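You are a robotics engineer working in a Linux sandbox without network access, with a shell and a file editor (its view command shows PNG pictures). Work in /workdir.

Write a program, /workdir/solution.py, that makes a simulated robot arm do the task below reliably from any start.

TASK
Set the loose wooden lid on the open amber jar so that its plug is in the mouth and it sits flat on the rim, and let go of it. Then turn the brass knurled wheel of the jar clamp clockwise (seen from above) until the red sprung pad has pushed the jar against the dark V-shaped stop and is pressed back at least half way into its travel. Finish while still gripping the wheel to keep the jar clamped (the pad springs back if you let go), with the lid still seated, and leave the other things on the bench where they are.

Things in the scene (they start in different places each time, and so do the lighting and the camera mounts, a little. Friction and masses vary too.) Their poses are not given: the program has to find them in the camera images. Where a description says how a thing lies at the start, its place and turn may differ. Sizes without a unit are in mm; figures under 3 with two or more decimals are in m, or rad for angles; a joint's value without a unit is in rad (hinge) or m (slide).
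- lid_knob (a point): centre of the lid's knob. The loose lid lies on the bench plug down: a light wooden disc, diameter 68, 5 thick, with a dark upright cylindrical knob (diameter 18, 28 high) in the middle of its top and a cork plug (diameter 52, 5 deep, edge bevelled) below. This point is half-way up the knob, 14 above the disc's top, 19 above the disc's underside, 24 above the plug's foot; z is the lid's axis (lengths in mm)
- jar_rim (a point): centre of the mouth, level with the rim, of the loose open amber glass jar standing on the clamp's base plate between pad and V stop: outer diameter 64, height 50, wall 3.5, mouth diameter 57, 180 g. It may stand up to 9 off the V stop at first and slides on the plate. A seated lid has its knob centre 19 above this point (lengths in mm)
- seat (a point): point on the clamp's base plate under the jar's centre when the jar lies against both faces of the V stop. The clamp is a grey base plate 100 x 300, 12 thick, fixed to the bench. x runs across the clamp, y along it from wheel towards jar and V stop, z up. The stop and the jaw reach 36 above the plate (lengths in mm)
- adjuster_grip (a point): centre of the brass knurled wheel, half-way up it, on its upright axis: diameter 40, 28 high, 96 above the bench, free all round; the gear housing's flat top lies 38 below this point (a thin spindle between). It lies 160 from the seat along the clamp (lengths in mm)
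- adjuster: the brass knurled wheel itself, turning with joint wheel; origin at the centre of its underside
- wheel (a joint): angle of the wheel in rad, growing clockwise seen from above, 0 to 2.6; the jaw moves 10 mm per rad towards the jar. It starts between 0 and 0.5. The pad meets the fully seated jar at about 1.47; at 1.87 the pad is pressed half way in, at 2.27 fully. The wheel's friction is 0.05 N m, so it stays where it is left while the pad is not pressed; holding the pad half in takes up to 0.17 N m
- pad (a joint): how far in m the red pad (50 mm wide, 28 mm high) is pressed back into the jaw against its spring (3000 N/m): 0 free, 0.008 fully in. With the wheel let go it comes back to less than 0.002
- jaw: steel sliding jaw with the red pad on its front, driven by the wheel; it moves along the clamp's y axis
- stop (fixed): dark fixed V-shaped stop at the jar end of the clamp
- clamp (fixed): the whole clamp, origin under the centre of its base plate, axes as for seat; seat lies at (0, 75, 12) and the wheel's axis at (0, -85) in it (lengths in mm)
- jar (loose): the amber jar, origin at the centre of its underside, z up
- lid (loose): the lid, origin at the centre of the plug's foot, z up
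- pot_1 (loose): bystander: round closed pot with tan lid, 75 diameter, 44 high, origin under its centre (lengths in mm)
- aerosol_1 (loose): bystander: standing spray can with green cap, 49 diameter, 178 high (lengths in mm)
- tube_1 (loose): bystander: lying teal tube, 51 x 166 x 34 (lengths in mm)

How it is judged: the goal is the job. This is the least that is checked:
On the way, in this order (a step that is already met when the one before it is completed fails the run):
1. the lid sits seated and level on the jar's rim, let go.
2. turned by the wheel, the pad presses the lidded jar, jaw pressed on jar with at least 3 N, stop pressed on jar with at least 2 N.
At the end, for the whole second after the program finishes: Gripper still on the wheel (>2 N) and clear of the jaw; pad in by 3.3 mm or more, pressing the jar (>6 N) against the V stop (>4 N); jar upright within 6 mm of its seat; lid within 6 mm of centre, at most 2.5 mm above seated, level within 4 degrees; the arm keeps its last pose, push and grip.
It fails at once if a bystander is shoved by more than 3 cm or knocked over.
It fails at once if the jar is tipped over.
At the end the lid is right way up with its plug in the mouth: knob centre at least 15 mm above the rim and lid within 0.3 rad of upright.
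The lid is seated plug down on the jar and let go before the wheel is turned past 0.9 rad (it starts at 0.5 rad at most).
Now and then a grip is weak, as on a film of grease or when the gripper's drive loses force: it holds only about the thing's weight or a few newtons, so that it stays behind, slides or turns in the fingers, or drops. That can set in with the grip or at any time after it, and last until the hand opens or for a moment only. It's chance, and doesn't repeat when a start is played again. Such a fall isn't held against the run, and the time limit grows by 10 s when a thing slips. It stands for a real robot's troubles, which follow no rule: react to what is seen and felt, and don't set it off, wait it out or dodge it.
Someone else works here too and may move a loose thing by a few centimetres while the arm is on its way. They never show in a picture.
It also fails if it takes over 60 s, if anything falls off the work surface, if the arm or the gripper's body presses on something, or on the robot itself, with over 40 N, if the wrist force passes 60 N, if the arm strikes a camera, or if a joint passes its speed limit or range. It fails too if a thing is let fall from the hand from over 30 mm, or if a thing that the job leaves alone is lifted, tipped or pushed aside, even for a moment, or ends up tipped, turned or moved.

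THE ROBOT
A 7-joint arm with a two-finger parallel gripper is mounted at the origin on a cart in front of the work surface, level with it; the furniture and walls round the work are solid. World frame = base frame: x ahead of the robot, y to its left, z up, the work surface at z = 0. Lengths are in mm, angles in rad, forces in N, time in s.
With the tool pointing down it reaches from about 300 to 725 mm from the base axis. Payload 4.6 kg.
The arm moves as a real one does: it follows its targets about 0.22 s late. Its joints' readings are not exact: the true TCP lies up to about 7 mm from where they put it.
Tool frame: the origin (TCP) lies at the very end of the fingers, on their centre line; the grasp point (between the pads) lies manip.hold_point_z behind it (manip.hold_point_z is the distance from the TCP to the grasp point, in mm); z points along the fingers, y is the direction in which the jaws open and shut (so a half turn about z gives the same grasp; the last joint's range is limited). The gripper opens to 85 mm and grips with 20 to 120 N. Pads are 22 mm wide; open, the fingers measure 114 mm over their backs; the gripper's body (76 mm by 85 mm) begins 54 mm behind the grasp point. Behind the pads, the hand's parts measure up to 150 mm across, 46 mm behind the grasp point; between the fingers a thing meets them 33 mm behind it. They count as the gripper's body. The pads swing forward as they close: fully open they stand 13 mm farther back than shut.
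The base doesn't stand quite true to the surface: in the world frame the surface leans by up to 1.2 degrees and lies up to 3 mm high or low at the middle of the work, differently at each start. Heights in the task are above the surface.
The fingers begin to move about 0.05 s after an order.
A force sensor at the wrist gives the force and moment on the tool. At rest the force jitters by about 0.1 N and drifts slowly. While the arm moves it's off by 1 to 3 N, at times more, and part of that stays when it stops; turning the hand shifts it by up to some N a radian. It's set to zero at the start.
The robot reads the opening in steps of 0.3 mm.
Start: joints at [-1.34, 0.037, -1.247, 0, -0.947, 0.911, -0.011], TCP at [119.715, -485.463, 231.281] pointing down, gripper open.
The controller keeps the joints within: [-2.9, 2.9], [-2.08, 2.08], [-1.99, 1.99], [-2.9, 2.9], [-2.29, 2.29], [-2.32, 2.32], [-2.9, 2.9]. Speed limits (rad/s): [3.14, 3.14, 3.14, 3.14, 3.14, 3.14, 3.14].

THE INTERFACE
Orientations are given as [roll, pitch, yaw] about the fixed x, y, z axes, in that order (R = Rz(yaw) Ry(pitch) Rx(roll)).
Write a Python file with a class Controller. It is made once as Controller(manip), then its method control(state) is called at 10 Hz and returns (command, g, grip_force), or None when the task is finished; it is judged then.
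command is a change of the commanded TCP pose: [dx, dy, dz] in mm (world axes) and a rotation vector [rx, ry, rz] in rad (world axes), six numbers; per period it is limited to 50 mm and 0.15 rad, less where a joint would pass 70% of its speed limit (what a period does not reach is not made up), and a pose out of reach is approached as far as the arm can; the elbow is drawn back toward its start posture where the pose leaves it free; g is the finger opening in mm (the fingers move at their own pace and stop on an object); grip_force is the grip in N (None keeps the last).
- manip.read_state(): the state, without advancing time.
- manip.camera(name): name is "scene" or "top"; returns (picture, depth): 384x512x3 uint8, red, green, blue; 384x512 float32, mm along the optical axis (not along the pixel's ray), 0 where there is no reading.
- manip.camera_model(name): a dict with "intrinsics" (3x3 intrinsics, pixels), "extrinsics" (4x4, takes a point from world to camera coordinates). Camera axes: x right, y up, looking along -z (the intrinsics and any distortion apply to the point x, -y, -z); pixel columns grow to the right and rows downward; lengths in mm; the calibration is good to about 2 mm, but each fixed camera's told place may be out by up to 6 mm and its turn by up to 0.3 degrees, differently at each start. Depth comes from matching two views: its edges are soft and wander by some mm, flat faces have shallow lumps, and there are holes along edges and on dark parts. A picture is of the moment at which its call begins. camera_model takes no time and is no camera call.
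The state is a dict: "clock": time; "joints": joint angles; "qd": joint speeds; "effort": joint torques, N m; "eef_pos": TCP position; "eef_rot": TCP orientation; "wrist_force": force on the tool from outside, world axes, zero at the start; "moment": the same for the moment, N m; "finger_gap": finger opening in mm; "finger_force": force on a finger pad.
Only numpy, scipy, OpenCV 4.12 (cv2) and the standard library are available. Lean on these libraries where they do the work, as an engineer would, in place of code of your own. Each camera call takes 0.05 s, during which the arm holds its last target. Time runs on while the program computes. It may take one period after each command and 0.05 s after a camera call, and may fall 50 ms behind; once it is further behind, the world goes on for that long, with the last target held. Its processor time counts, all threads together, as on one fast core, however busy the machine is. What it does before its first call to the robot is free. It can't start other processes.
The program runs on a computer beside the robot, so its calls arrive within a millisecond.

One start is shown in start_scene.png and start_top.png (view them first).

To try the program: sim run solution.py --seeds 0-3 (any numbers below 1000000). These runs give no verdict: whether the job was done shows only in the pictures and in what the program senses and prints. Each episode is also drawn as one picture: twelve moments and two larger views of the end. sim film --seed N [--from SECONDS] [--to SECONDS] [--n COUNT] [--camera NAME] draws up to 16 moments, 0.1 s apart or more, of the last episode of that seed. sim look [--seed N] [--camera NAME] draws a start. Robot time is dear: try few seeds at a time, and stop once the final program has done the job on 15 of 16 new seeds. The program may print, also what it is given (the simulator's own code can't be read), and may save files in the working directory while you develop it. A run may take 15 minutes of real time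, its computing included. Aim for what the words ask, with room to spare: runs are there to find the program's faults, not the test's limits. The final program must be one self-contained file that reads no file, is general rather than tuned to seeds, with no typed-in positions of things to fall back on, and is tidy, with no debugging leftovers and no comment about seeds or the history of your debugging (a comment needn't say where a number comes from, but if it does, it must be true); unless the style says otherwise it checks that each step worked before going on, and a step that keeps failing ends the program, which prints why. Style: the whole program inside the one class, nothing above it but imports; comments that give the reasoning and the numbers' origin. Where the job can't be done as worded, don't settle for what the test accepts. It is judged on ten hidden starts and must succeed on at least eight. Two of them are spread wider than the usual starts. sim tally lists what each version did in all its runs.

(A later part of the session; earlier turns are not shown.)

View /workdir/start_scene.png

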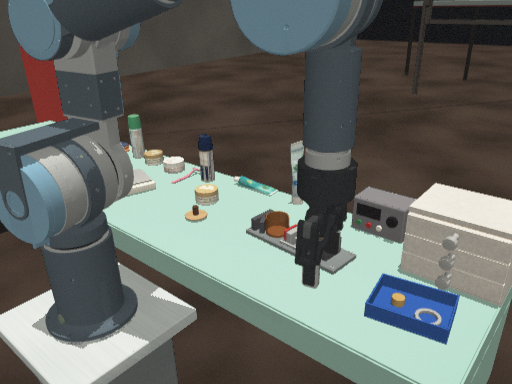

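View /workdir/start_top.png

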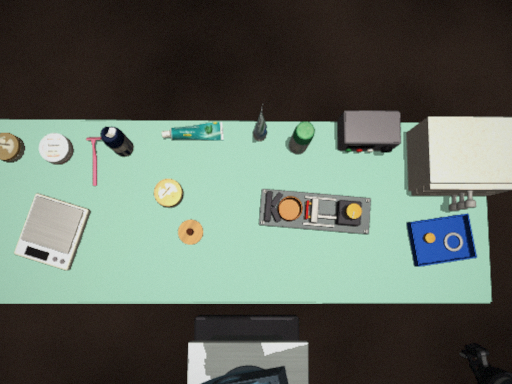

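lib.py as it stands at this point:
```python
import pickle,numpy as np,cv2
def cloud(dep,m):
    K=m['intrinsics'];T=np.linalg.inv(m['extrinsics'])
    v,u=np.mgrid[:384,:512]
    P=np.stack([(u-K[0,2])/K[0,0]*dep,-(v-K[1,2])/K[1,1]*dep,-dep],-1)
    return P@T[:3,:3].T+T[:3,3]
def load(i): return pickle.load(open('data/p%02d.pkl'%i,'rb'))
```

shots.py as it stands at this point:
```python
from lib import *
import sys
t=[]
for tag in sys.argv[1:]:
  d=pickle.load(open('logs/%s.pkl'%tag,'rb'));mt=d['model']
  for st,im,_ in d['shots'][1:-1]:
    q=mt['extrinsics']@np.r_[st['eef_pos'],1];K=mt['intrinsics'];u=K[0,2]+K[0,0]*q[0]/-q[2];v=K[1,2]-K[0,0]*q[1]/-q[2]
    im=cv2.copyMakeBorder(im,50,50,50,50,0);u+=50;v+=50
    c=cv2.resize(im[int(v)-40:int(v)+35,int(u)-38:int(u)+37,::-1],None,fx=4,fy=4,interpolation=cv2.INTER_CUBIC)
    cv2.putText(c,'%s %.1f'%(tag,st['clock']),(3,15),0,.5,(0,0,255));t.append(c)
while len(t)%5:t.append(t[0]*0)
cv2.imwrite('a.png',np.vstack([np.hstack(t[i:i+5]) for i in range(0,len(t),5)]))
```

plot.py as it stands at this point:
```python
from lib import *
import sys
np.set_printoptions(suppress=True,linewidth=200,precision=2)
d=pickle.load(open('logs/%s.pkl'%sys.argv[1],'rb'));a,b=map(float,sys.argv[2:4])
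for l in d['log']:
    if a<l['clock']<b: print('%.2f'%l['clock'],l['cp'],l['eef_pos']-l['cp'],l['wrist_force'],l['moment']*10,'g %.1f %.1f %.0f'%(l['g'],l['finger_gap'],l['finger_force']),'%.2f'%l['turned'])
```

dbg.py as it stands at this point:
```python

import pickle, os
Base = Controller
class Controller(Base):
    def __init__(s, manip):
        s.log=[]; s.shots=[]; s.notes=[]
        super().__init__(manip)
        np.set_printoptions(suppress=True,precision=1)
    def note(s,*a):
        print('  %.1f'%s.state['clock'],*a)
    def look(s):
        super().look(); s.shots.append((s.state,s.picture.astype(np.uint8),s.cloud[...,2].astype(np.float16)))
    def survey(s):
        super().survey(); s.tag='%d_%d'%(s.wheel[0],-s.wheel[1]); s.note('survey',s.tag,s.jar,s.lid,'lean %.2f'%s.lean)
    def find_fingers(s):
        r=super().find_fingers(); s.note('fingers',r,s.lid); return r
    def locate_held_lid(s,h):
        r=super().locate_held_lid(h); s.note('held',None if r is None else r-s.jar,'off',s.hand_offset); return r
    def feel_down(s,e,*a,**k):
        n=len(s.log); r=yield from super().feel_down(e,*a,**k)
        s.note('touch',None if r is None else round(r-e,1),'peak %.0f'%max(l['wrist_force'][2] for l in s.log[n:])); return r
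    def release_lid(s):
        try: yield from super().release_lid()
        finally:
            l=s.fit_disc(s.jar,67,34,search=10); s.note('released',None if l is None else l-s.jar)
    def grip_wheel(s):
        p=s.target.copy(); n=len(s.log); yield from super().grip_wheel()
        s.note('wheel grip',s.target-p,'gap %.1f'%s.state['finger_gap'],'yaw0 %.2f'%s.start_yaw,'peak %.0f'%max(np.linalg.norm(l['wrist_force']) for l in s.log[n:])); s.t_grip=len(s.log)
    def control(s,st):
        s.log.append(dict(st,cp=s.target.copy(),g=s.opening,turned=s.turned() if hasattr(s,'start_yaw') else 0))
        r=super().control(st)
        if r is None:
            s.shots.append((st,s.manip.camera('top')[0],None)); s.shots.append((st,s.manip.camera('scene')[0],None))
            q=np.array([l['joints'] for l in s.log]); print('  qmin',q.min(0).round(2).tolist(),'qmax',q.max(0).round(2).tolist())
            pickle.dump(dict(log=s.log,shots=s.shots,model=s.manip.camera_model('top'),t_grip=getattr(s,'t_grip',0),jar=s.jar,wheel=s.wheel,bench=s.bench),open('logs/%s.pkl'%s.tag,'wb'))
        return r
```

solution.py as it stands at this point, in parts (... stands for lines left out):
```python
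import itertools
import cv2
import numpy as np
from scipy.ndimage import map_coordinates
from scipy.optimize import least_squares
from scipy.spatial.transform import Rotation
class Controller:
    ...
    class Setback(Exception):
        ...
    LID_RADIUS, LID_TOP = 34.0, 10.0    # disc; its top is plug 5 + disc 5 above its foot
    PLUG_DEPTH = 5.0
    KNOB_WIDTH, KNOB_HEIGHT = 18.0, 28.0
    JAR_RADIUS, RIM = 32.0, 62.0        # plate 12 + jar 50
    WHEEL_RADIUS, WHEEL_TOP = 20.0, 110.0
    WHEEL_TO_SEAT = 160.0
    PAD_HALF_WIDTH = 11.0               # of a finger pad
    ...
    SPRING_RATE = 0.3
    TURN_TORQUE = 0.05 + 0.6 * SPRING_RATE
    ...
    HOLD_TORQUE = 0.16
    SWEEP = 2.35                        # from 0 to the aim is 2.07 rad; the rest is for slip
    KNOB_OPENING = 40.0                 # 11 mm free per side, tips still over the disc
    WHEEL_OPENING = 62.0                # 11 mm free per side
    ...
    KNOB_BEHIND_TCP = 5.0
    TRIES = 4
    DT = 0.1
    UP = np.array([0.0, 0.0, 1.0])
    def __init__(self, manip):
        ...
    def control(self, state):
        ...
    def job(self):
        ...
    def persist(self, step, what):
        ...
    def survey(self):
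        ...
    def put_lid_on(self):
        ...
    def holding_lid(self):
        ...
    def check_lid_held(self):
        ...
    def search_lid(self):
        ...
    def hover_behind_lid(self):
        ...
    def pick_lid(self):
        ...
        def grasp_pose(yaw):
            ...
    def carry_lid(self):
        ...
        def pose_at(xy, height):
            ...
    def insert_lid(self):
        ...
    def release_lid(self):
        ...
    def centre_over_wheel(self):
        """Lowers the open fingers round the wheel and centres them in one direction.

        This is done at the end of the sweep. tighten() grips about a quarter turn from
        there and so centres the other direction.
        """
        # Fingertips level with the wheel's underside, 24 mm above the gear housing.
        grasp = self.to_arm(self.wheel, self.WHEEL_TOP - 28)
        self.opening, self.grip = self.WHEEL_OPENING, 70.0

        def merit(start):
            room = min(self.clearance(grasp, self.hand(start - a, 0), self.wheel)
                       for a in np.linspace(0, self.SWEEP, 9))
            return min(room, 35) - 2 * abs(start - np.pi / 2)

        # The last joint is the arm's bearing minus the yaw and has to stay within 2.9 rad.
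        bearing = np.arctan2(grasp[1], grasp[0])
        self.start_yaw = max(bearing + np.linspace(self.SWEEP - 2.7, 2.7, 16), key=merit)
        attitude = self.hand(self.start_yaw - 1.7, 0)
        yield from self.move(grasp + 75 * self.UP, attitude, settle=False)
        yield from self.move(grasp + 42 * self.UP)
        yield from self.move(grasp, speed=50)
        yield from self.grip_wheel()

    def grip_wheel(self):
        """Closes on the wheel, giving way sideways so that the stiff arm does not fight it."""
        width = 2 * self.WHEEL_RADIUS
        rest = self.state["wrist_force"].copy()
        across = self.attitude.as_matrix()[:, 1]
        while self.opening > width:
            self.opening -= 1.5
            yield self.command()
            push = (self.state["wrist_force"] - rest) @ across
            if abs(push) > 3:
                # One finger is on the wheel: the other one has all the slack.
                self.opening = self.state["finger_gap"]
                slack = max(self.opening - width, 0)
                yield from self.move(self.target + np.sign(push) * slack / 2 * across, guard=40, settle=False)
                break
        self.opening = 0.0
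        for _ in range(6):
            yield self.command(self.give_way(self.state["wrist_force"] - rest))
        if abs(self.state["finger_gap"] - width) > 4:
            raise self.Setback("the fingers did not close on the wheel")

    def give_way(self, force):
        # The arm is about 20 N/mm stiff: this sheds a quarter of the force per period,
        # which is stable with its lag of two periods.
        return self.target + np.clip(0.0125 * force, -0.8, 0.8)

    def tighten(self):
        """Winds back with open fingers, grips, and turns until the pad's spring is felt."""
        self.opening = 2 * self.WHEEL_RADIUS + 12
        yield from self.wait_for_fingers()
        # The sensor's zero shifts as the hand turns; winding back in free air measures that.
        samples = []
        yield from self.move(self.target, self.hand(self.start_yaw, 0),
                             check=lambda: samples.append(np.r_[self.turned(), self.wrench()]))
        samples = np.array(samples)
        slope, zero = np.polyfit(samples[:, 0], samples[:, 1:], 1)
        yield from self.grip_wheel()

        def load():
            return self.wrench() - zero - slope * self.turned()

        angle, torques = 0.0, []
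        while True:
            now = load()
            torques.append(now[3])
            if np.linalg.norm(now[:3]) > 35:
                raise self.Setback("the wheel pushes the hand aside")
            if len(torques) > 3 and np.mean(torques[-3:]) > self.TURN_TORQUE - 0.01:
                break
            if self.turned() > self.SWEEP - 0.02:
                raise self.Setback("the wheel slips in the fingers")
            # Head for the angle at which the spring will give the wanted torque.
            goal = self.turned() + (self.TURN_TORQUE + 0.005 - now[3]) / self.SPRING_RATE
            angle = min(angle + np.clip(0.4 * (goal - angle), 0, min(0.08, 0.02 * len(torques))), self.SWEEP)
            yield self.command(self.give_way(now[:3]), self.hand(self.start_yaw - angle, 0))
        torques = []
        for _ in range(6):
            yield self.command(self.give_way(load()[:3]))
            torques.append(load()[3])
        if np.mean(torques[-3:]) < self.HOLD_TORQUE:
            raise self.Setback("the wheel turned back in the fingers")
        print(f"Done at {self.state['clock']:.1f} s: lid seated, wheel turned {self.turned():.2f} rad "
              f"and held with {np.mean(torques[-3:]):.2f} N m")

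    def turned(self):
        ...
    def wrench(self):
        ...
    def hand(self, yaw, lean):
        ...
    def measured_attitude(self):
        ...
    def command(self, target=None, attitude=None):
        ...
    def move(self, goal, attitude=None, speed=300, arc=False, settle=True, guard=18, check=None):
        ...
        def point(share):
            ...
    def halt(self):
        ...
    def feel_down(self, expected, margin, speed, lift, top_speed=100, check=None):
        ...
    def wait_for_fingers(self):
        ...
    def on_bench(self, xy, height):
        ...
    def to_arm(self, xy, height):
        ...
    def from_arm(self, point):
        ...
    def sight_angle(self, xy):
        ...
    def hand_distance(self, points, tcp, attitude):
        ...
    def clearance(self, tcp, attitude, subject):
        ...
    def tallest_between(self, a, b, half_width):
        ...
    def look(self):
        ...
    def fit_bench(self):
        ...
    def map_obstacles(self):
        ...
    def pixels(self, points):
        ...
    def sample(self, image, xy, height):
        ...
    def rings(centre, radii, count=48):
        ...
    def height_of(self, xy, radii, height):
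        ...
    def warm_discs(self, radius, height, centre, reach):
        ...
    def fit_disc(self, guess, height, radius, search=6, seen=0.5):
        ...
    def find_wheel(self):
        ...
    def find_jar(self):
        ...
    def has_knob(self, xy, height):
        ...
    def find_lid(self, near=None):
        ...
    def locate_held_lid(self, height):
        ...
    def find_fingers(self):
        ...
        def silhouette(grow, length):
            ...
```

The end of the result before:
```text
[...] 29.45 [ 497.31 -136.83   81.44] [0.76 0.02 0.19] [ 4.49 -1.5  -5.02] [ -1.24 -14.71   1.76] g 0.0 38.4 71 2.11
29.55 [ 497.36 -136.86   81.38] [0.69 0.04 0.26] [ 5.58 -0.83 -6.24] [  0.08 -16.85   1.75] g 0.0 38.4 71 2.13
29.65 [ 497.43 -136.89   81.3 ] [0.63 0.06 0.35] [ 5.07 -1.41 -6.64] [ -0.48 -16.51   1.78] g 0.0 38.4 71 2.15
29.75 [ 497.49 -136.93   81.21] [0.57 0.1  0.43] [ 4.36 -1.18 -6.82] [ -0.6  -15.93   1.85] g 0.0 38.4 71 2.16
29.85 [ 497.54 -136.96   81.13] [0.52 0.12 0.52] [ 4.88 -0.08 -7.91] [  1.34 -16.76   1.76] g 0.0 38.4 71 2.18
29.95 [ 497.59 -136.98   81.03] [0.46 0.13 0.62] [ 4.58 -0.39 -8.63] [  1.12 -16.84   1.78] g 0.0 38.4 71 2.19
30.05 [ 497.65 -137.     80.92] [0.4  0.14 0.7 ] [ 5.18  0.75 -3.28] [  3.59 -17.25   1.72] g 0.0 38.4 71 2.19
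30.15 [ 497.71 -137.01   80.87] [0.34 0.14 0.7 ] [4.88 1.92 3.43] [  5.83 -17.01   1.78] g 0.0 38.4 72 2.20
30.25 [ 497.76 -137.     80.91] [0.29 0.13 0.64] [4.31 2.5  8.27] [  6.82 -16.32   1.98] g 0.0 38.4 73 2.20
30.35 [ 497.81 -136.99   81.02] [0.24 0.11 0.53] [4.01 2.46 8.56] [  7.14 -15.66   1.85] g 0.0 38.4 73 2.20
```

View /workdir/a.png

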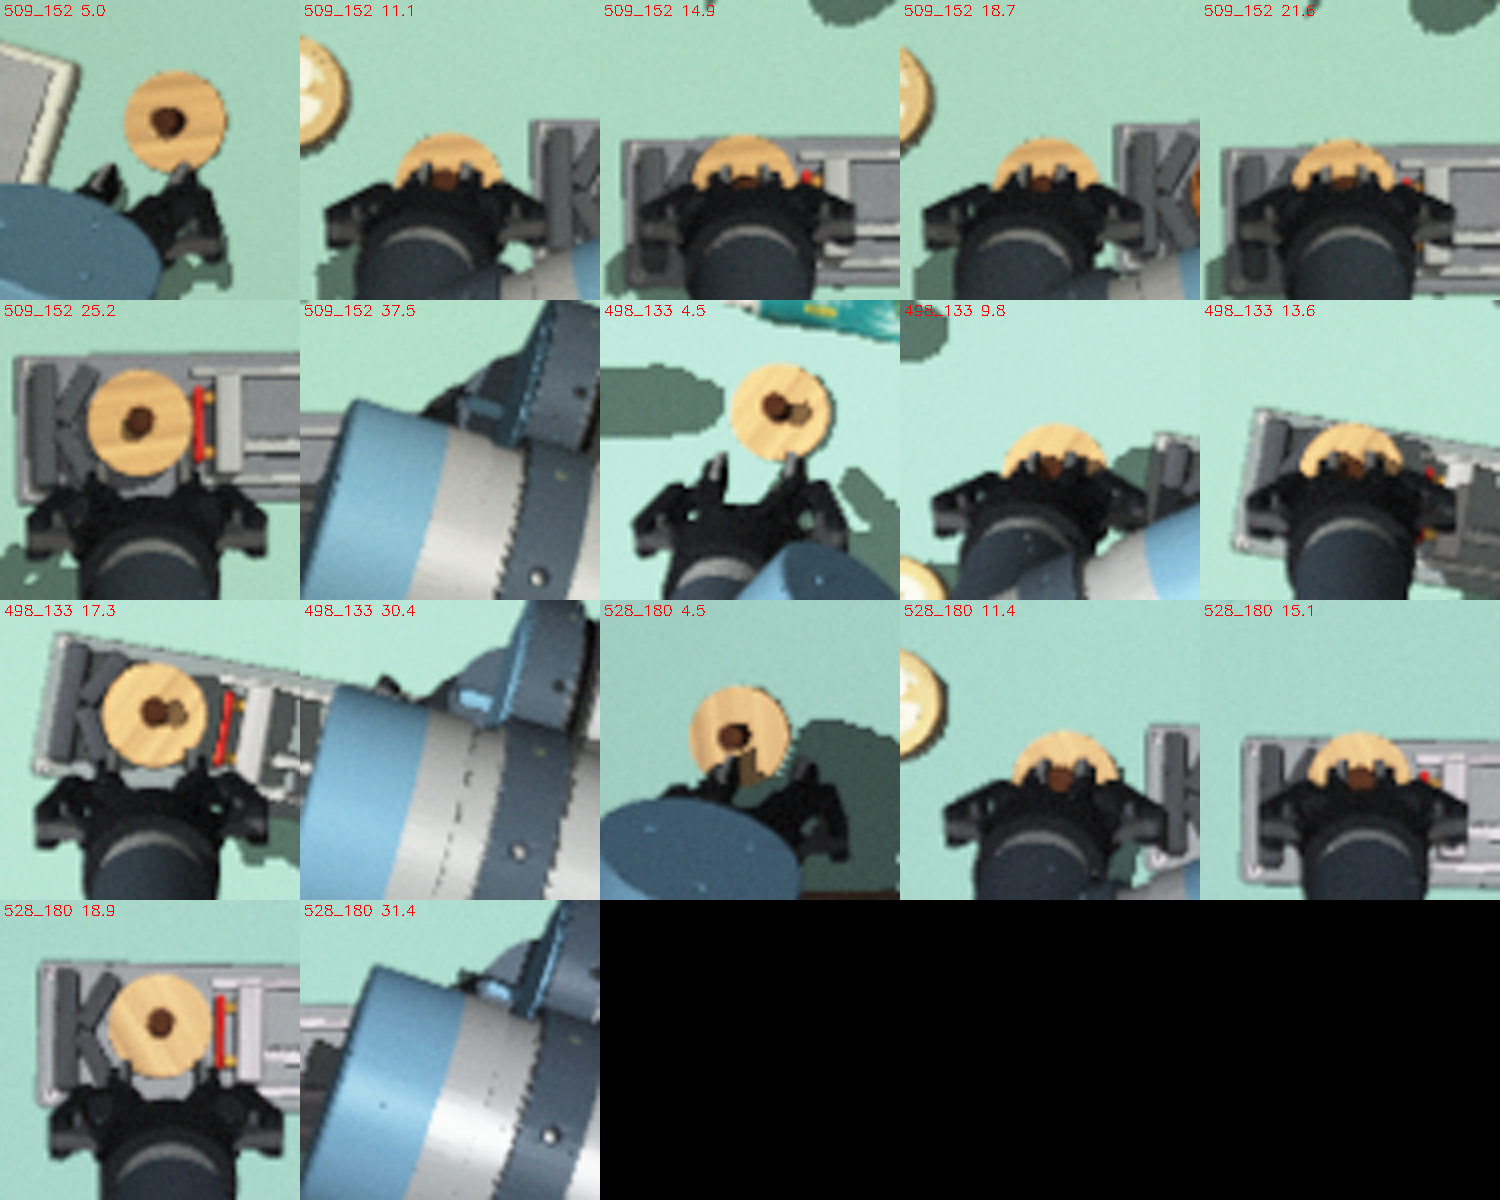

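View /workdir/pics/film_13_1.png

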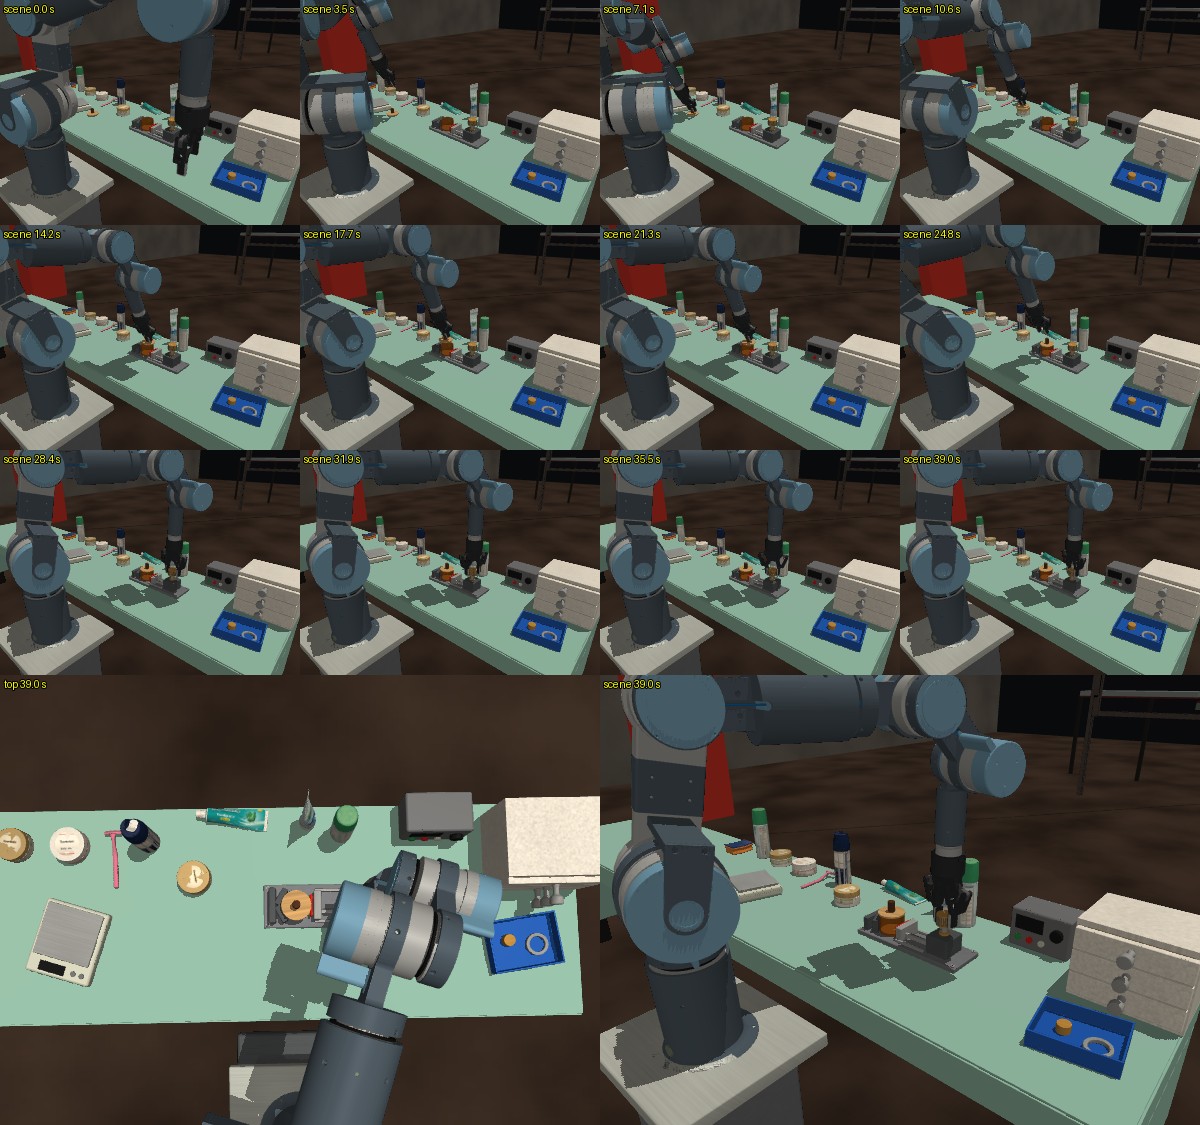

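```bash
cd /workdir; cat > tq.py <<'E'
from lib import *
import sys
from scipy.spatial.transform import Rotation as Rot
tags=sys.argv[1:];tiles=[]
for tag in tags:
    d=pickle.load(open('logs/%s.pkl'%tag,'rb'));L=d['log']
    R=Rot.from_euler('xyz',[l['eef_rot'] for l in L]);M=R.inv().apply([l['moment'] for l in L]);F=R.inv().apply([l['wrist_force'] for l in L])
    a=np.array([l['turned'] for l in L]);k=d['t_grip']
    im=np.full((300,400,3),255,np.uint8)
    P=lambda a,t:(int(20+a*150),int(250-t*600))
    for t in np.arange(0,.4,.05): cv2.line(im,P(0,t),P(2.5,t),(220,220,220))
    for x in np.arange(0,2.6,.5): cv2.line(im,P(x,-.05),P(x,.4),(220,220,220))
    cv2.line(im,P(0,0),P(2.5,0),(0,0,0))
    for i in range(k-42,len(L)):
        cv2.circle(im,P(a[i],-M[i,2]),2,(255,0,0) if i<k else (0,0,255),-1)
        if i>=k: cv2.circle(im,P(a[i],F[i,0]/100),1,(0,160,0),-1);cv2.circle(im,P(a[i],F[i,1]/100),1,(160,0,160),-1)
    cv2.putText(im,tag,(5,15),0,.5,(0,0,0));tiles.append(im)
while len(tiles)%4:tiles.append(tiles[0]*0)
cv2.imwrite('a.png',np.vstack([np.hstack(tiles[i:i+4]) for i in range(0,len(tiles),4)]))
E
python3 tq.py 509_152 498_133 528_180
python3 - <<'E'
import pickle
for t in ('509_152','498_133','528_180'):
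    L=pickle.load(open('/workdir/logs/%s.pkl'%t,'rb'))['log']
    print(t,' '.join('%.1f:%.1f/%.0f'%(l['clock'],l['finger_gap'],l['finger_force']) for l in L[70:250:3]))
E
```

View /workdir/a.png

```text
509_152 7.1:40.0/0 7.4:40.0/0 7.7:40.0/0 8.0:40.0/0 8.3:40.0/3 8.6:19.2/3 8.9:16.3/50 9.2:16.3/50 9.5:16.3/50 9.8:16.3/50 10.1:16.3/50 10.4:17.6/6 10.7:17.6/6 11.0:17.6/6 11.3:17.6/6 11.7:17.6/6 11.9:17.6/6 12.2:17.6/6 12.6:17.6/6 12.8:17.6/6 13.2:17.6/6 13.4:17.6/6 13.8:17.6/6 14.1:17.6/6 14.3:17.6/6 14.7:17.9/7 14.9:18.2/4 15.3:17.6/6 15.6:17.6/6 15.9:17.6/6 16.2:17.6/7 16.5:17.6/7 16.8:17.9/7 17.1:17.9/5 17.4:16.0/49 17.7:16.0/49 18.0:16.0/49 18.3:16.0/49 18.6:16.0/49 18.9:16.0/49 19.2:16.0/49 19.6:16.0/49 19.9:16.0/49 20.1:16.0/49 20.4:16.0/49 20.8:16.0/49 21.1:16.0/49 21.4:16.0/51 21.7:16.0/49 22.0:16.0/49 22.3:16.0/49 22.6:16.0/49 22.9:16.0/49 23.2:16.0/49 23.5:16.0/49 23.8:16.0/50 24.1:40.0/0 24.4:40.0/0 24.7:40.0/0 25.0:40.0/0
498_133 7.1:40.0/0 7.4:40.0/5 7.7:34.2/0 8.0:16.3/50 8.3:16.3/50 8.6:16.3/50 8.9:16.3/50 9.2:16.3/50 9.5:16.3/50 9.8:16.3/50 10.2:16.3/50 10.4:16.3/50 10.8:16.3/50 11.1:16.3/50 11.3:16.3/50 11.7:16.3/50 11.9:16.3/50 12.2:16.3/50 12.6:16.3/50 12.8:16.3/50 13.2:16.3/50 13.4:16.3/51 13.8:16.3/50 14.1:16.3/50 14.4:16.3/50 14.7:16.3/50 15.0:16.3/50 15.3:16.3/50 15.6:16.3/50 15.9:16.3/50 16.2:40.0/0 16.5:40.0/0 16.8:40.0/0 17.1:40.0/0 17.4:45.9/0 17.8:61.9/0 18.1:61.9/0 18.4:61.9/0 18.6:61.9/0 18.9:61.9/0 19.2:61.9/0 19.6:61.9/0 19.9:61.9/0 20.1:61.9/0 20.4:57.7/0 20.8:53.1/0 21.1:48.6/0 21.4:44.1/0 21.6:39.8/10 21.9:38.4/70 22.2:38.4/70 22.6:52.1/0 22.9:52.1/0 23.1:52.1/0 23.4:52.1/0 23.8:52.1/0 24.1:52.1/0 24.4:52.1/0 24.6:52.1/0 24.9:47.5/0
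528_180 7.1:40.0/0 7.4:40.0/0 7.7:40.0/0 8.0:40.0/0 8.3:40.0/9 8.6:34.2/1 8.9:16.3/50 9.2:16.3/50 9.5:16.3/50 9.8:16.3/50 10.1:16.3/50 10.4:16.3/50 10.7:16.3/50 11.0:16.3/50 11.3:16.3/50 11.7:16.3/50 11.9:16.3/50 12.2:16.3/50 12.6:16.3/50 12.8:16.3/50 13.2:16.3/50 13.4:16.3/50 13.8:16.3/50 14.1:16.3/50 14.3:16.3/50 14.7:16.3/50 14.9:16.3/51 15.3:16.3/50 15.6:16.3/50 15.9:16.3/50 16.2:16.3/50 16.5:16.3/50 16.8:16.3/50 17.1:16.3/50 17.4:16.3/51 17.7:37.1/0 18.0:40.0/0 18.3:40.0/0 18.6:40.0/0 18.9:40.0/0 19.2:61.9/0 19.6:61.9/0 19.9:61.9/0 20.1:61.9/0 20.4:61.9/0 20.8:61.9/0 21.1:61.9/0 21.4:61.9/0 21.6:61.9/0 21.9:59.0/0 22.2:54.5/0 22.6:49.9/0 22.9:45.7/0 23.1:42.7/0 23.4:38.4/71 23.8:38.4/70 24.1:52.1/0 24.4:52.1/0 24.6:52.1/0 24.9:52.1/0
```

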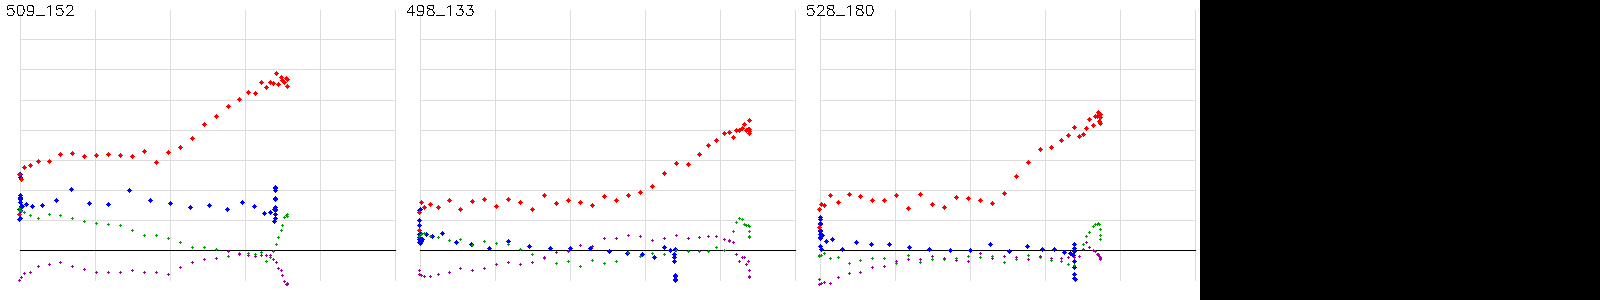

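```bash
cd /workdir; python3 - <<'E'
import pickle,numpy as np
from scipy.spatial.transform import Rotation as Rot
np.set_printoptions(suppress=True,linewidth=200,precision=2)
for t in ('509_152','498_133','528_180'):
    L=pickle.load(open('/workdir/logs/%s.pkl'%t,'rb'))['log']
    for l in L[20:200:8]:
        z=Rot.from_euler('xyz',l['eef_rot']).as_matrix()[:,2];w=l['eef_pos']-367.8*z-[0,0,295.3]
        print(t,'%.1f'%l['clock'],l['eef_pos'].round(),'lean %.2f'%np.arccos(-z[2]),'d %.0f'%np.linalg.norm(w),l['joints'])
E
```

```text
509_152 2.0 [ 497. -186.  212.] lean 0.21 d 530 [-0.37 -0.14 -1.48  0.01 -0.93  0.65  0.33]
509_152 2.9 [531. 146. 199.] lean 0.34 d 506 [ 0.41 -0.19 -1.59 -0.18 -0.9   0.55  0.7 ]
509_152 3.6 [443. 349. 191.] lean 0.42 d 512 [ 0.94 -0.14 -1.6  -0.34 -0.87  0.56  0.97]
509_152 4.5 [429. 370. 106.] lean 0.43 d 484 [ 1.   -0.08 -1.73 -0.37 -0.82  0.45  1.07]
509_152 5.3 [430. 370.  61.] lean 0.43 d 472 [ 0.99 -0.03 -1.79 -0.39 -0.78  0.39  1.1 ]
509_152 6.1 [469. 368.  61.] lean 0.40 d 502 [ 0.9   0.05 -1.69 -0.34 -0.74  0.41  1.  ]
509_152 6.9 [470. 368.  29.] lean 0.40 d 496 [ 0.9   0.09 -1.73 -0.35 -0.72  0.37  1.02]
509_152 7.7 [470. 368.  20.] lean 0.40 d 495 [ 0.9   0.1  -1.74 -0.35 -0.71  0.36  1.03]
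509_152 8.5 [470. 368.  17.] lean 0.40 d 495 [ 0.9   0.11 -1.74 -0.36 -0.7   0.36  1.03]
509_152 9.3 [470. 368.  62.] lean 0.40 d 503 [ 0.9   0.05 -1.69 -0.34 -0.74  0.41  1.  ]
509_152 10.1 [488. 288. 106.] lean 0.40 d 473 [ 0.74 -0.13 -1.76 -0.28 -0.83  0.4   0.8 ]
509_152 10.9 [523. 127. 106.] lean 0.40 d 427 [ 0.34 -0.3  -1.89 -0.14 -0.89  0.29  0.37]
509_152 11.8 [530.  59. 106.] lean 0.40 d 419 [ 0.15 -0.33 -1.91 -0.06 -0.91  0.26  0.17]
509_152 12.6 [535.  -7. 105.] lean 0.40 d 419 [-0.04 -0.33 -1.91  0.02 -0.91  0.25 -0.04]
509_152 13.3 [535.  -7.  93.] lean 0.40 d 415 [-0.04 -0.31 -1.92  0.02 -0.91  0.23 -0.04]
509_152 14.2 [536.  -7.  82.] lean 0.40 d 411 [-0.04 -0.3  -1.93  0.02 -0.91  0.2  -0.04]
509_152 14.9 [535.  -7.  77.] lean 0.40 d 410 [-0.04 -0.29 -1.94  0.02 -0.91  0.18 -0.04]
509_152 15.8 [525.  -9.  80.] lean 0.40 d 401 [-0.05 -0.32 -1.95  0.02 -0.96  0.16 -0.05]
509_152 16.6 [525.  -9.  75.] lean 0.40 d 399 [-0.05 -0.32 -1.95  0.02 -0.96  0.14 -0.05]
509_152 17.4 [525.  -9.  90.] lean 0.40 d 404 [-0.05 -0.33 -1.93  0.02 -0.98  0.16 -0.05]
509_152 18.2 [525.  90. 106.] lean 0.40 d 420 [ 0.24 -0.3  -1.87 -0.1  -0.98  0.2   0.26]
509_152 19.1 [528. 104. 107.] lean 0.40 d 425 [ 0.28 -0.28 -1.86 -0.12 -0.97  0.21  0.31]
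509_152 19.9 [537.  -5. 105.] lean 0.40 d 421 [-0.03 -0.29 -1.87  0.02 -0.97  0.19 -0.04]
498_133 2.0 [ 545. -207.  207.] lean 0.41 d 504 [-0.42 -0.21 -1.61  0.06 -0.87  0.47  0.15]
498_133 2.9 [624.  96. 194.] lean 0.60 d 474 [ 0.29 -0.26 -1.77 -0.22 -0.79  0.28  0.48]
498_133 3.6 [617. 200. 167.] lean 0.66 d 466 [ 0.53 -0.21 -1.83 -0.38 -0.73  0.22  0.66]
498_133 4.5 [616. 201.  61.] lean 0.66 d 440 [ 0.54 -0.08 -1.95 -0.48 -0.69  0.05  0.82]
498_133 5.3 [662. 195.  60.] lean 0.48 d 534 [ 0.39  0.17 -1.6  -0.21 -0.66  0.26  0.49]
498_133 6.1 [667. 193.  34.] lean 0.47 d 539 [ 0.38  0.23 -1.6  -0.2  -0.62  0.26  0.48]
498_133 6.9 [667. 193.  23.] lean 0.47 d 538 [ 0.38  0.24 -1.61 -0.21 -0.6   0.26  0.48]
498_133 7.7 [667. 193.  21.] lean 0.47 d 538 [ 0.38  0.24 -1.62 -0.21 -0.59  0.26  0.49]
498_133 8.5 [667. 193.  65.] lean 0.47 d 544 [ 0.38  0.19 -1.58 -0.19 -0.63  0.32  0.46]
498_133 9.3 [585. 157. 111.] lean 0.47 d 469 [ 0.37 -0.15 -1.79 -0.18 -0.78  0.28  0.43]
498_133 10.2 [558. 136. 109.] lean 0.47 d 437 [ 0.35 -0.26 -1.88 -0.16 -0.83  0.25  0.4 ]
498_133 10.9 [545.  21. 107.] lean 0.47 d 404 [ 0.03 -0.36 -1.95  0.   -0.93  0.16  0.03]
498_133 11.8 [545.  19.  99.] lean 0.47 d 401 [ 0.02 -0.35 -1.95  0.   -0.94  0.13  0.02]
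498_133 12.6 [545.  19.  87.] lean 0.47 d 397 [ 0.02 -0.33 -1.96  0.   -0.96  0.09  0.02]
498_133 13.3 [545.  19.  79.] lean 0.47 d 395 [ 0.02 -0.31 -1.96  0.   -0.97  0.06  0.02]
498_133 14.2 [536.  18.  83.] lean 0.47 d 387 [ 0.02 -0.33 -1.96  0.01 -1.02  0.02  0.02]
498_133 15.0 [535.  18.  79.] lean 0.47 d 385 [ 0.02 -0.33 -1.97  0.01 -1.03  0.    0.02]
498_133 15.8 [535.  18.  75.] lean 0.47 d 384 [ 0.02 -0.32 -1.97  0.01 -1.04 -0.02  0.02]
498_133 16.6 [529.  18.  84.] lean 0.47 d 382 [ 0.02 -0.35 -1.96  0.01 -1.06 -0.01  0.02]
498_133 17.4 [490.  18. 150.] lean 0.47 d 372 [ 0.02 -0.52 -1.93  0.   -1.2   0.07  0.02]
498_133 18.2 [ 499. -121.  155.] lean 0.05 d 545 [-0.27  0.07 -1.35  0.03 -1.07  0.6  -0.2 ]
498_133 19.1 [ 499. -136.  123.] lean 0.02 d 551 [-0.29  0.13 -1.36  0.02 -1.    0.64 -0.21]
498_133 19.9 [ 499. -136.   88.] lean 0.02 d 540 [-0.29  0.14 -1.43  0.02 -0.95  0.61 -0.21]
528_180 2.0 [455. -68. 207.] lean 0.27 d 450 [-0.12 -0.43 -1.72 -0.04 -1.06  0.53  0.43]
528_180 2.9 [390. 204. 194.] lean 0.40 d 403 [ 0.8  -0.57 -1.88 -0.3  -1.1   0.46  0.9 ]
528_180 3.6 [339. 272. 167.] lean 0.44 d 386 [ 1.11 -0.55 -1.94 -0.39 -1.13  0.41  1.08]
528_180 4.5 [338. 272.  60.] lean 0.44 d 341 [ 1.13 -0.31 -1.99 -0.41 -1.38 -0.09  1.21]
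528_180 5.3 [362. 300.  59.] lean 0.49 d 425 [ 1.2   0.   -1.74 -0.49 -1.27  0.15  1.67]
528_180 6.1 [363. 301.  34.] lean 0.49 d 423 [ 1.2   0.02 -1.79 -0.5  -1.18  0.18  1.71]
528_180 6.9 [363. 302.  23.] lean 0.49 d 422 [ 1.2   0.03 -1.81 -0.5  -1.15  0.19  1.73]
528_180 7.7 [363. 301.  15.] lean 0.49 d 421 [ 1.19  0.03 -1.83 -0.51 -1.13  0.19  1.74]
528_180 8.5 [364. 302.  11.] lean 0.49 d 421 [ 1.19  0.04 -1.83 -0.51 -1.12  0.19  1.74]
528_180 9.3 [363. 302.  33.] lean 0.49 d 424 [ 1.19  0.   -1.81 -0.5  -1.14  0.22  1.71]
528_180 10.1 [386. 277. 105.] lean 0.49 d 425 [ 1.12 -0.15 -1.79 -0.49 -1.18  0.28  1.51]
528_180 10.9 [522. 135. 103.] lean 0.48 d 403 [ 0.46 -0.27 -1.87 -0.25 -1.11  0.01  0.57]
528_180 11.8 [552.  98. 106.] lean 0.49 d 413 [ 0.28 -0.24 -1.84 -0.15 -1.08 -0.01  0.32]
528_180 12.6 [558. -20. 105.] lean 0.49 d 408 [-0.08 -0.26 -1.86  0.04 -1.09 -0.03 -0.09]
528_180 13.3 [558. -22.  97.] lean 0.49 d 405 [-0.09 -0.26 -1.87  0.05 -1.09 -0.04 -0.1 ]
528_180 14.2 [558. -22.  84.] lean 0.49 d 402 [-0.09 -0.24 -1.89  0.05 -1.08 -0.06 -0.1 ]
528_180 14.9 [558. -22.  78.] lean 0.49 d 400 [-0.09 -0.24 -1.9   0.05 -1.07 -0.08 -0.11]
528_180 15.8 [547. -25.  81.] lean 0.49 d 391 [-0.1  -0.27 -1.91  0.06 -1.1  -0.09 -0.12]
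528_180 16.6 [546. -25.  77.] lean 0.49 d 389 [-0.1  -0.27 -1.92  0.06 -1.1  -0.1  -0.12]
528_180 17.4 [548. -25.  73.] lean 0.49 d 388 [-0.1  -0.26 -1.92  0.06 -1.1  -0.11 -0.12]
528_180 18.2 [541. -25.  83.] lean 0.49 d 386 [-0.1  -0.29 -1.92  0.06 -1.12 -0.1  -0.12]
528_180 19.1 [502. -25. 148.] lean 0.49 d 375 [-0.12 -0.46 -1.89  0.06 -1.26 -0.03 -0.12]
528_180 19.9 [ 533. -162.  155.] lean 0.07 d 580 [-0.32  0.21 -1.2   0.02 -1.07  0.6  -0.01]
```

```bash
cd /workdir; python3 - <<'E'
s=open('solution.py').read()
a=s.index('    def grip_wheel(self):');b=s.index('    def give_way')
s=s[:a]+'''    def grip_wheel(self, forces):
        """Closes on the wheel and raises the grip through forces, giving way all along.

        The pads swing forward as they close, so snapping shut on a fixed thing would
        load the stiff arm with tens of newtons.
        """
        width = 2 * self.WHEEL_RADIUS
        rest = self.state["wrist_force"].copy()
        across = self.attitude.as_matrix()[:, 1]
        self.grip = 20.0
        while self.opening > width - 2:
            self.opening -= 1.5
            yield self.command(self.give_way(self.state["wrist_force"] - rest))
            push = (self.state["wrist_force"] - rest) @ across
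            slack = self.state["finger_gap"] - width
            if abs(push) > 3 and slack > 1:
                # One finger is on the wheel, so the other has all the slack.
                yield from self.move(self.target + np.sign(push) * (slack / 2 + 0.5) * across)
        self.opening = 0.0
        for self.grip in forces:
            yield self.command(self.give_way(self.state["wrist_force"] - rest))
        if abs(self.state["finger_gap"] - width) > 4:
            raise self.Setback("the fingers did not close on the wheel")

'''+s[b:]
s=s.replace('''        yield from self.move(grasp, speed=50)
        yield from self.grip_wheel()''','''        yield from self.move(grasp, speed=50)
        yield from self.grip_wheel((20, 20, 20))''')
s=s.replace("yield from self.grip_wheel()","yield from self.grip_wheel((20, 30, 40, 50, 60, 60))")
s=s.replace("self.opening, self.grip = self.WHEEL_OPENING, 70.0","self.opening = self.WHEEL_OPENING")
open('solution.py','w').write(s)
d=open('dbg.py').read()
d=d.replace("def grip_wheel(s):","def grip_wheel(s,f):").replace("super().grip_wheel()","super().grip_wheel(f)").replace("q.min(0).round(2)","q.min(0).round(3)")
open('dbg.py','w').write(d)
E
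cat > endstop.py <<'E'

Dbg = Controller
class Controller(Dbg):
    def tighten(s):
        yield from super().tighten()
        a=a0=s.turned(); t0=s.wrench()
        for i in range(40):
            a+=0.02
            yield s.command(s.give_way(np.r_[(s.wrench()-t0)[:3]]), s.hand(s.start_yaw-a,0))
            if s.wrench()[3]-t0[3]>0.3: break
        s.note('end stop after %.2f'%(s.turned()-a0))
E
cat solution.py dbg.py endstop.py > dev.py; sim run dev.py --seeds 4-7
```

```text
seed 4: ran (34.31 s, 0.06 s of it while the program computed)
  peaks (forces smoothed over 0.04 s; joint_speed as a share of its limit): {'wrist_N': 10.91, 'joint_speed': 0.44}
  printed:
      0.0 survey 499_259 [ 546.5 -112.2] [536.  261.9  10. ] lean 0.45
      4.7 fingers [-10.4  -3.1   0. ] [536. 262.  10.]
      7.9 touch 3.3 peak 10
      10.6 held [ 36.5 124.9] off [-11.6   2.2  -3.3]
      14.4 touch -0.9 peak 12
      14.4 held [10.9  2.4] off [-11.7   4.9  -3.3]
      16.8 touch 0.4 peak 8
      18.2 released [ 0.2 -0.2]
      23.2 wheel grip [-0.2 -1.   0.1] gap 39.5 yaw0 1.61 peak 7
      27.4 wheel grip [-1.8  0.   0.5] gap 38.7 yaw0 1.61 peak 7
    Done at 31.3 s: lid seated, wheel turned 2.11 rad and held with 0.23 N m
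      32.9 end stop after 0.28
      qmin [-1.34, -0.396, -1.938, -0.406, -0.947, 0.222, -2.095] qmax [0.75, 0.32, -1.17, 0.16, -0.69, 0.91, 0.91]
seed 5: ran (33.5 s, 0.05 s of it while the program computed)
  peaks (forces smoothed over 0.04 s; joint_speed as a share of its limit): {'wrist_N': 19.35, 'joint_speed': 0.44}
  printed:
      0.0 survey 429_118 [449.9  38.6] [538.9 282.8  10. ] lean 0.41
      4.8 fingers [-5.4 -6.   0. ] [538.9 283.   10. ]
      7.7 touch 6.4 peak 10
      9.9 held [ 16.6 129.4] off [-5.  -0.7 -6.4]
      13.9 touch -1.9 peak 19
      13.9 held [9.8 1.8] off [-5.5  1.2 -6.4]
      16.2 touch 0.3 peak 18
      17.6 released [-0.5 -0.2]
      22.6 wheel grip [-0.2 -1.2  0.2] gap 39.5 yaw0 1.62 peak 8
      26.6 wheel grip [-0.3 -0.1  0.5] gap 38.7 yaw0 1.62 peak 8
    Done at 31.1 s: lid seated, wheel turned 2.35 rad and held with 0.22 N m
      32.1 end stop after 0.16
      qmin [-1.34, -0.574, -1.978, -0.476, -1.532, -0.212, -1.918] qmax [0.82, 0.11, -1.25, 0.07, -0.69, 0.91, 1.02]
seed 6: ran (33.65 s)
  peaks (forces smoothed over 0.04 s; joint_speed as a share of its limit): {'wrist_N': 19.19, 'joint_speed': 0.44}
  printed:
      0.0 survey 443_154 [450.3  -0.6] [576.7 304.6  10. ] lean 0.39
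      4.8 fingers [-5.8 -6.2  0. ] [576.7 304.7  10. ]
      7.5 touch 7.7 peak 12
      10.1 held [  6.5 129.6] off [-5.4 -2.1 -7.7]
      13.8 touch 1.0 peak 19
      13.8 held [10.5  1.2] off [-5.3 -0.9 -7.7]
      16.1 touch 0.3 peak 19
      17.5 released [-0.7 -0. ]
      22.2 wheel grip [0.  0.  0.2] gap 39.5 yaw0 1.56 peak 7
      26.6 wheel grip [-3.1  0.2  0.3] gap 38.7 yaw0 1.56 peak 15
    Done at 30.4 s: lid seated, wheel turned 1.99 rad and held with 0.23 N m
      32.2 end stop after 0.32
      qmin [-1.34, -0.592, -1.974, -0.482, -1.451, -0.085, -1.899] qmax [0.79, 0.27, -1.25, 0.07, -0.62, 0.91, 1.0]
seed 7: ran (32.65 s)
  peaks (forces smoothed over 0.04 s; joint_speed as a share of its limit): {'wrist_N': 16.06, 'joint_speed': 0.47}
  printed:
      0.0 survey 613_155 [601.9   0.6] [511.  153.2  10. ] lean 0.51
      4.2 fingers [-5.2 -4.5  0. ] [511.  153.3  10. ]
      7.1 touch 4.5 peak 15
      9.1 held [ -9.5 129.4] off [-4.9  0.1 -4.5]
      12.8 touch 0.1 peak 9
      12.8 held [10.5  1.3] off [-4.7  1.6 -4.5]
      15.2 touch 0.1 peak 5
      16.7 released [ 0.5 -1.8]
      21.6 wheel grip [0.  0.  0.1] gap 39.5 yaw0 1.64 peak 5
      25.9 wheel grip [-2.9 -0.2  0.4] gap 38.7 yaw0 1.64 peak 9
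    Done at 29.6 s: lid seated, wheel turned 1.93 rad and held with 0.23 N m
      31.2 end stop after 0.28
      qmin [-1.34, -0.577, -1.986, -0.343, -1.393, -0.428, -1.913] qmax [0.59, 0.5, -0.93, 0.09, -0.7, 0.91, 0.73]
seed 4 drawn, picture: /workdir/pics/film_17_4.png
seed 5 drawn, picture: /workdir/pics/film_17_5.png
seed 6 drawn, picture: /workdir/pics/film_17_6.png
seed 7 drawn, picture: /workdir/pics/film_17_7.png
4 run
```

```bash
cd /workdir; sed -i 's/(400,3)/(400,3)/; s/np.full((300,400,3)/np.full((400,400,3)/; s/int(250-t\*600)/int(350-t*600)/; s/np.arange(0,.4,.05)/np.arange(0,.6,.05)/; s/int(20+a\*150)/int(10+a*140)/' tq.py; python3 tq.py 499_259 429_118 443_154 613_155; cp a.png b.png; python3 shots.py 499_259 429_118 443_154 613_155
```

View /workdir/b.png

View /workdir/a.png

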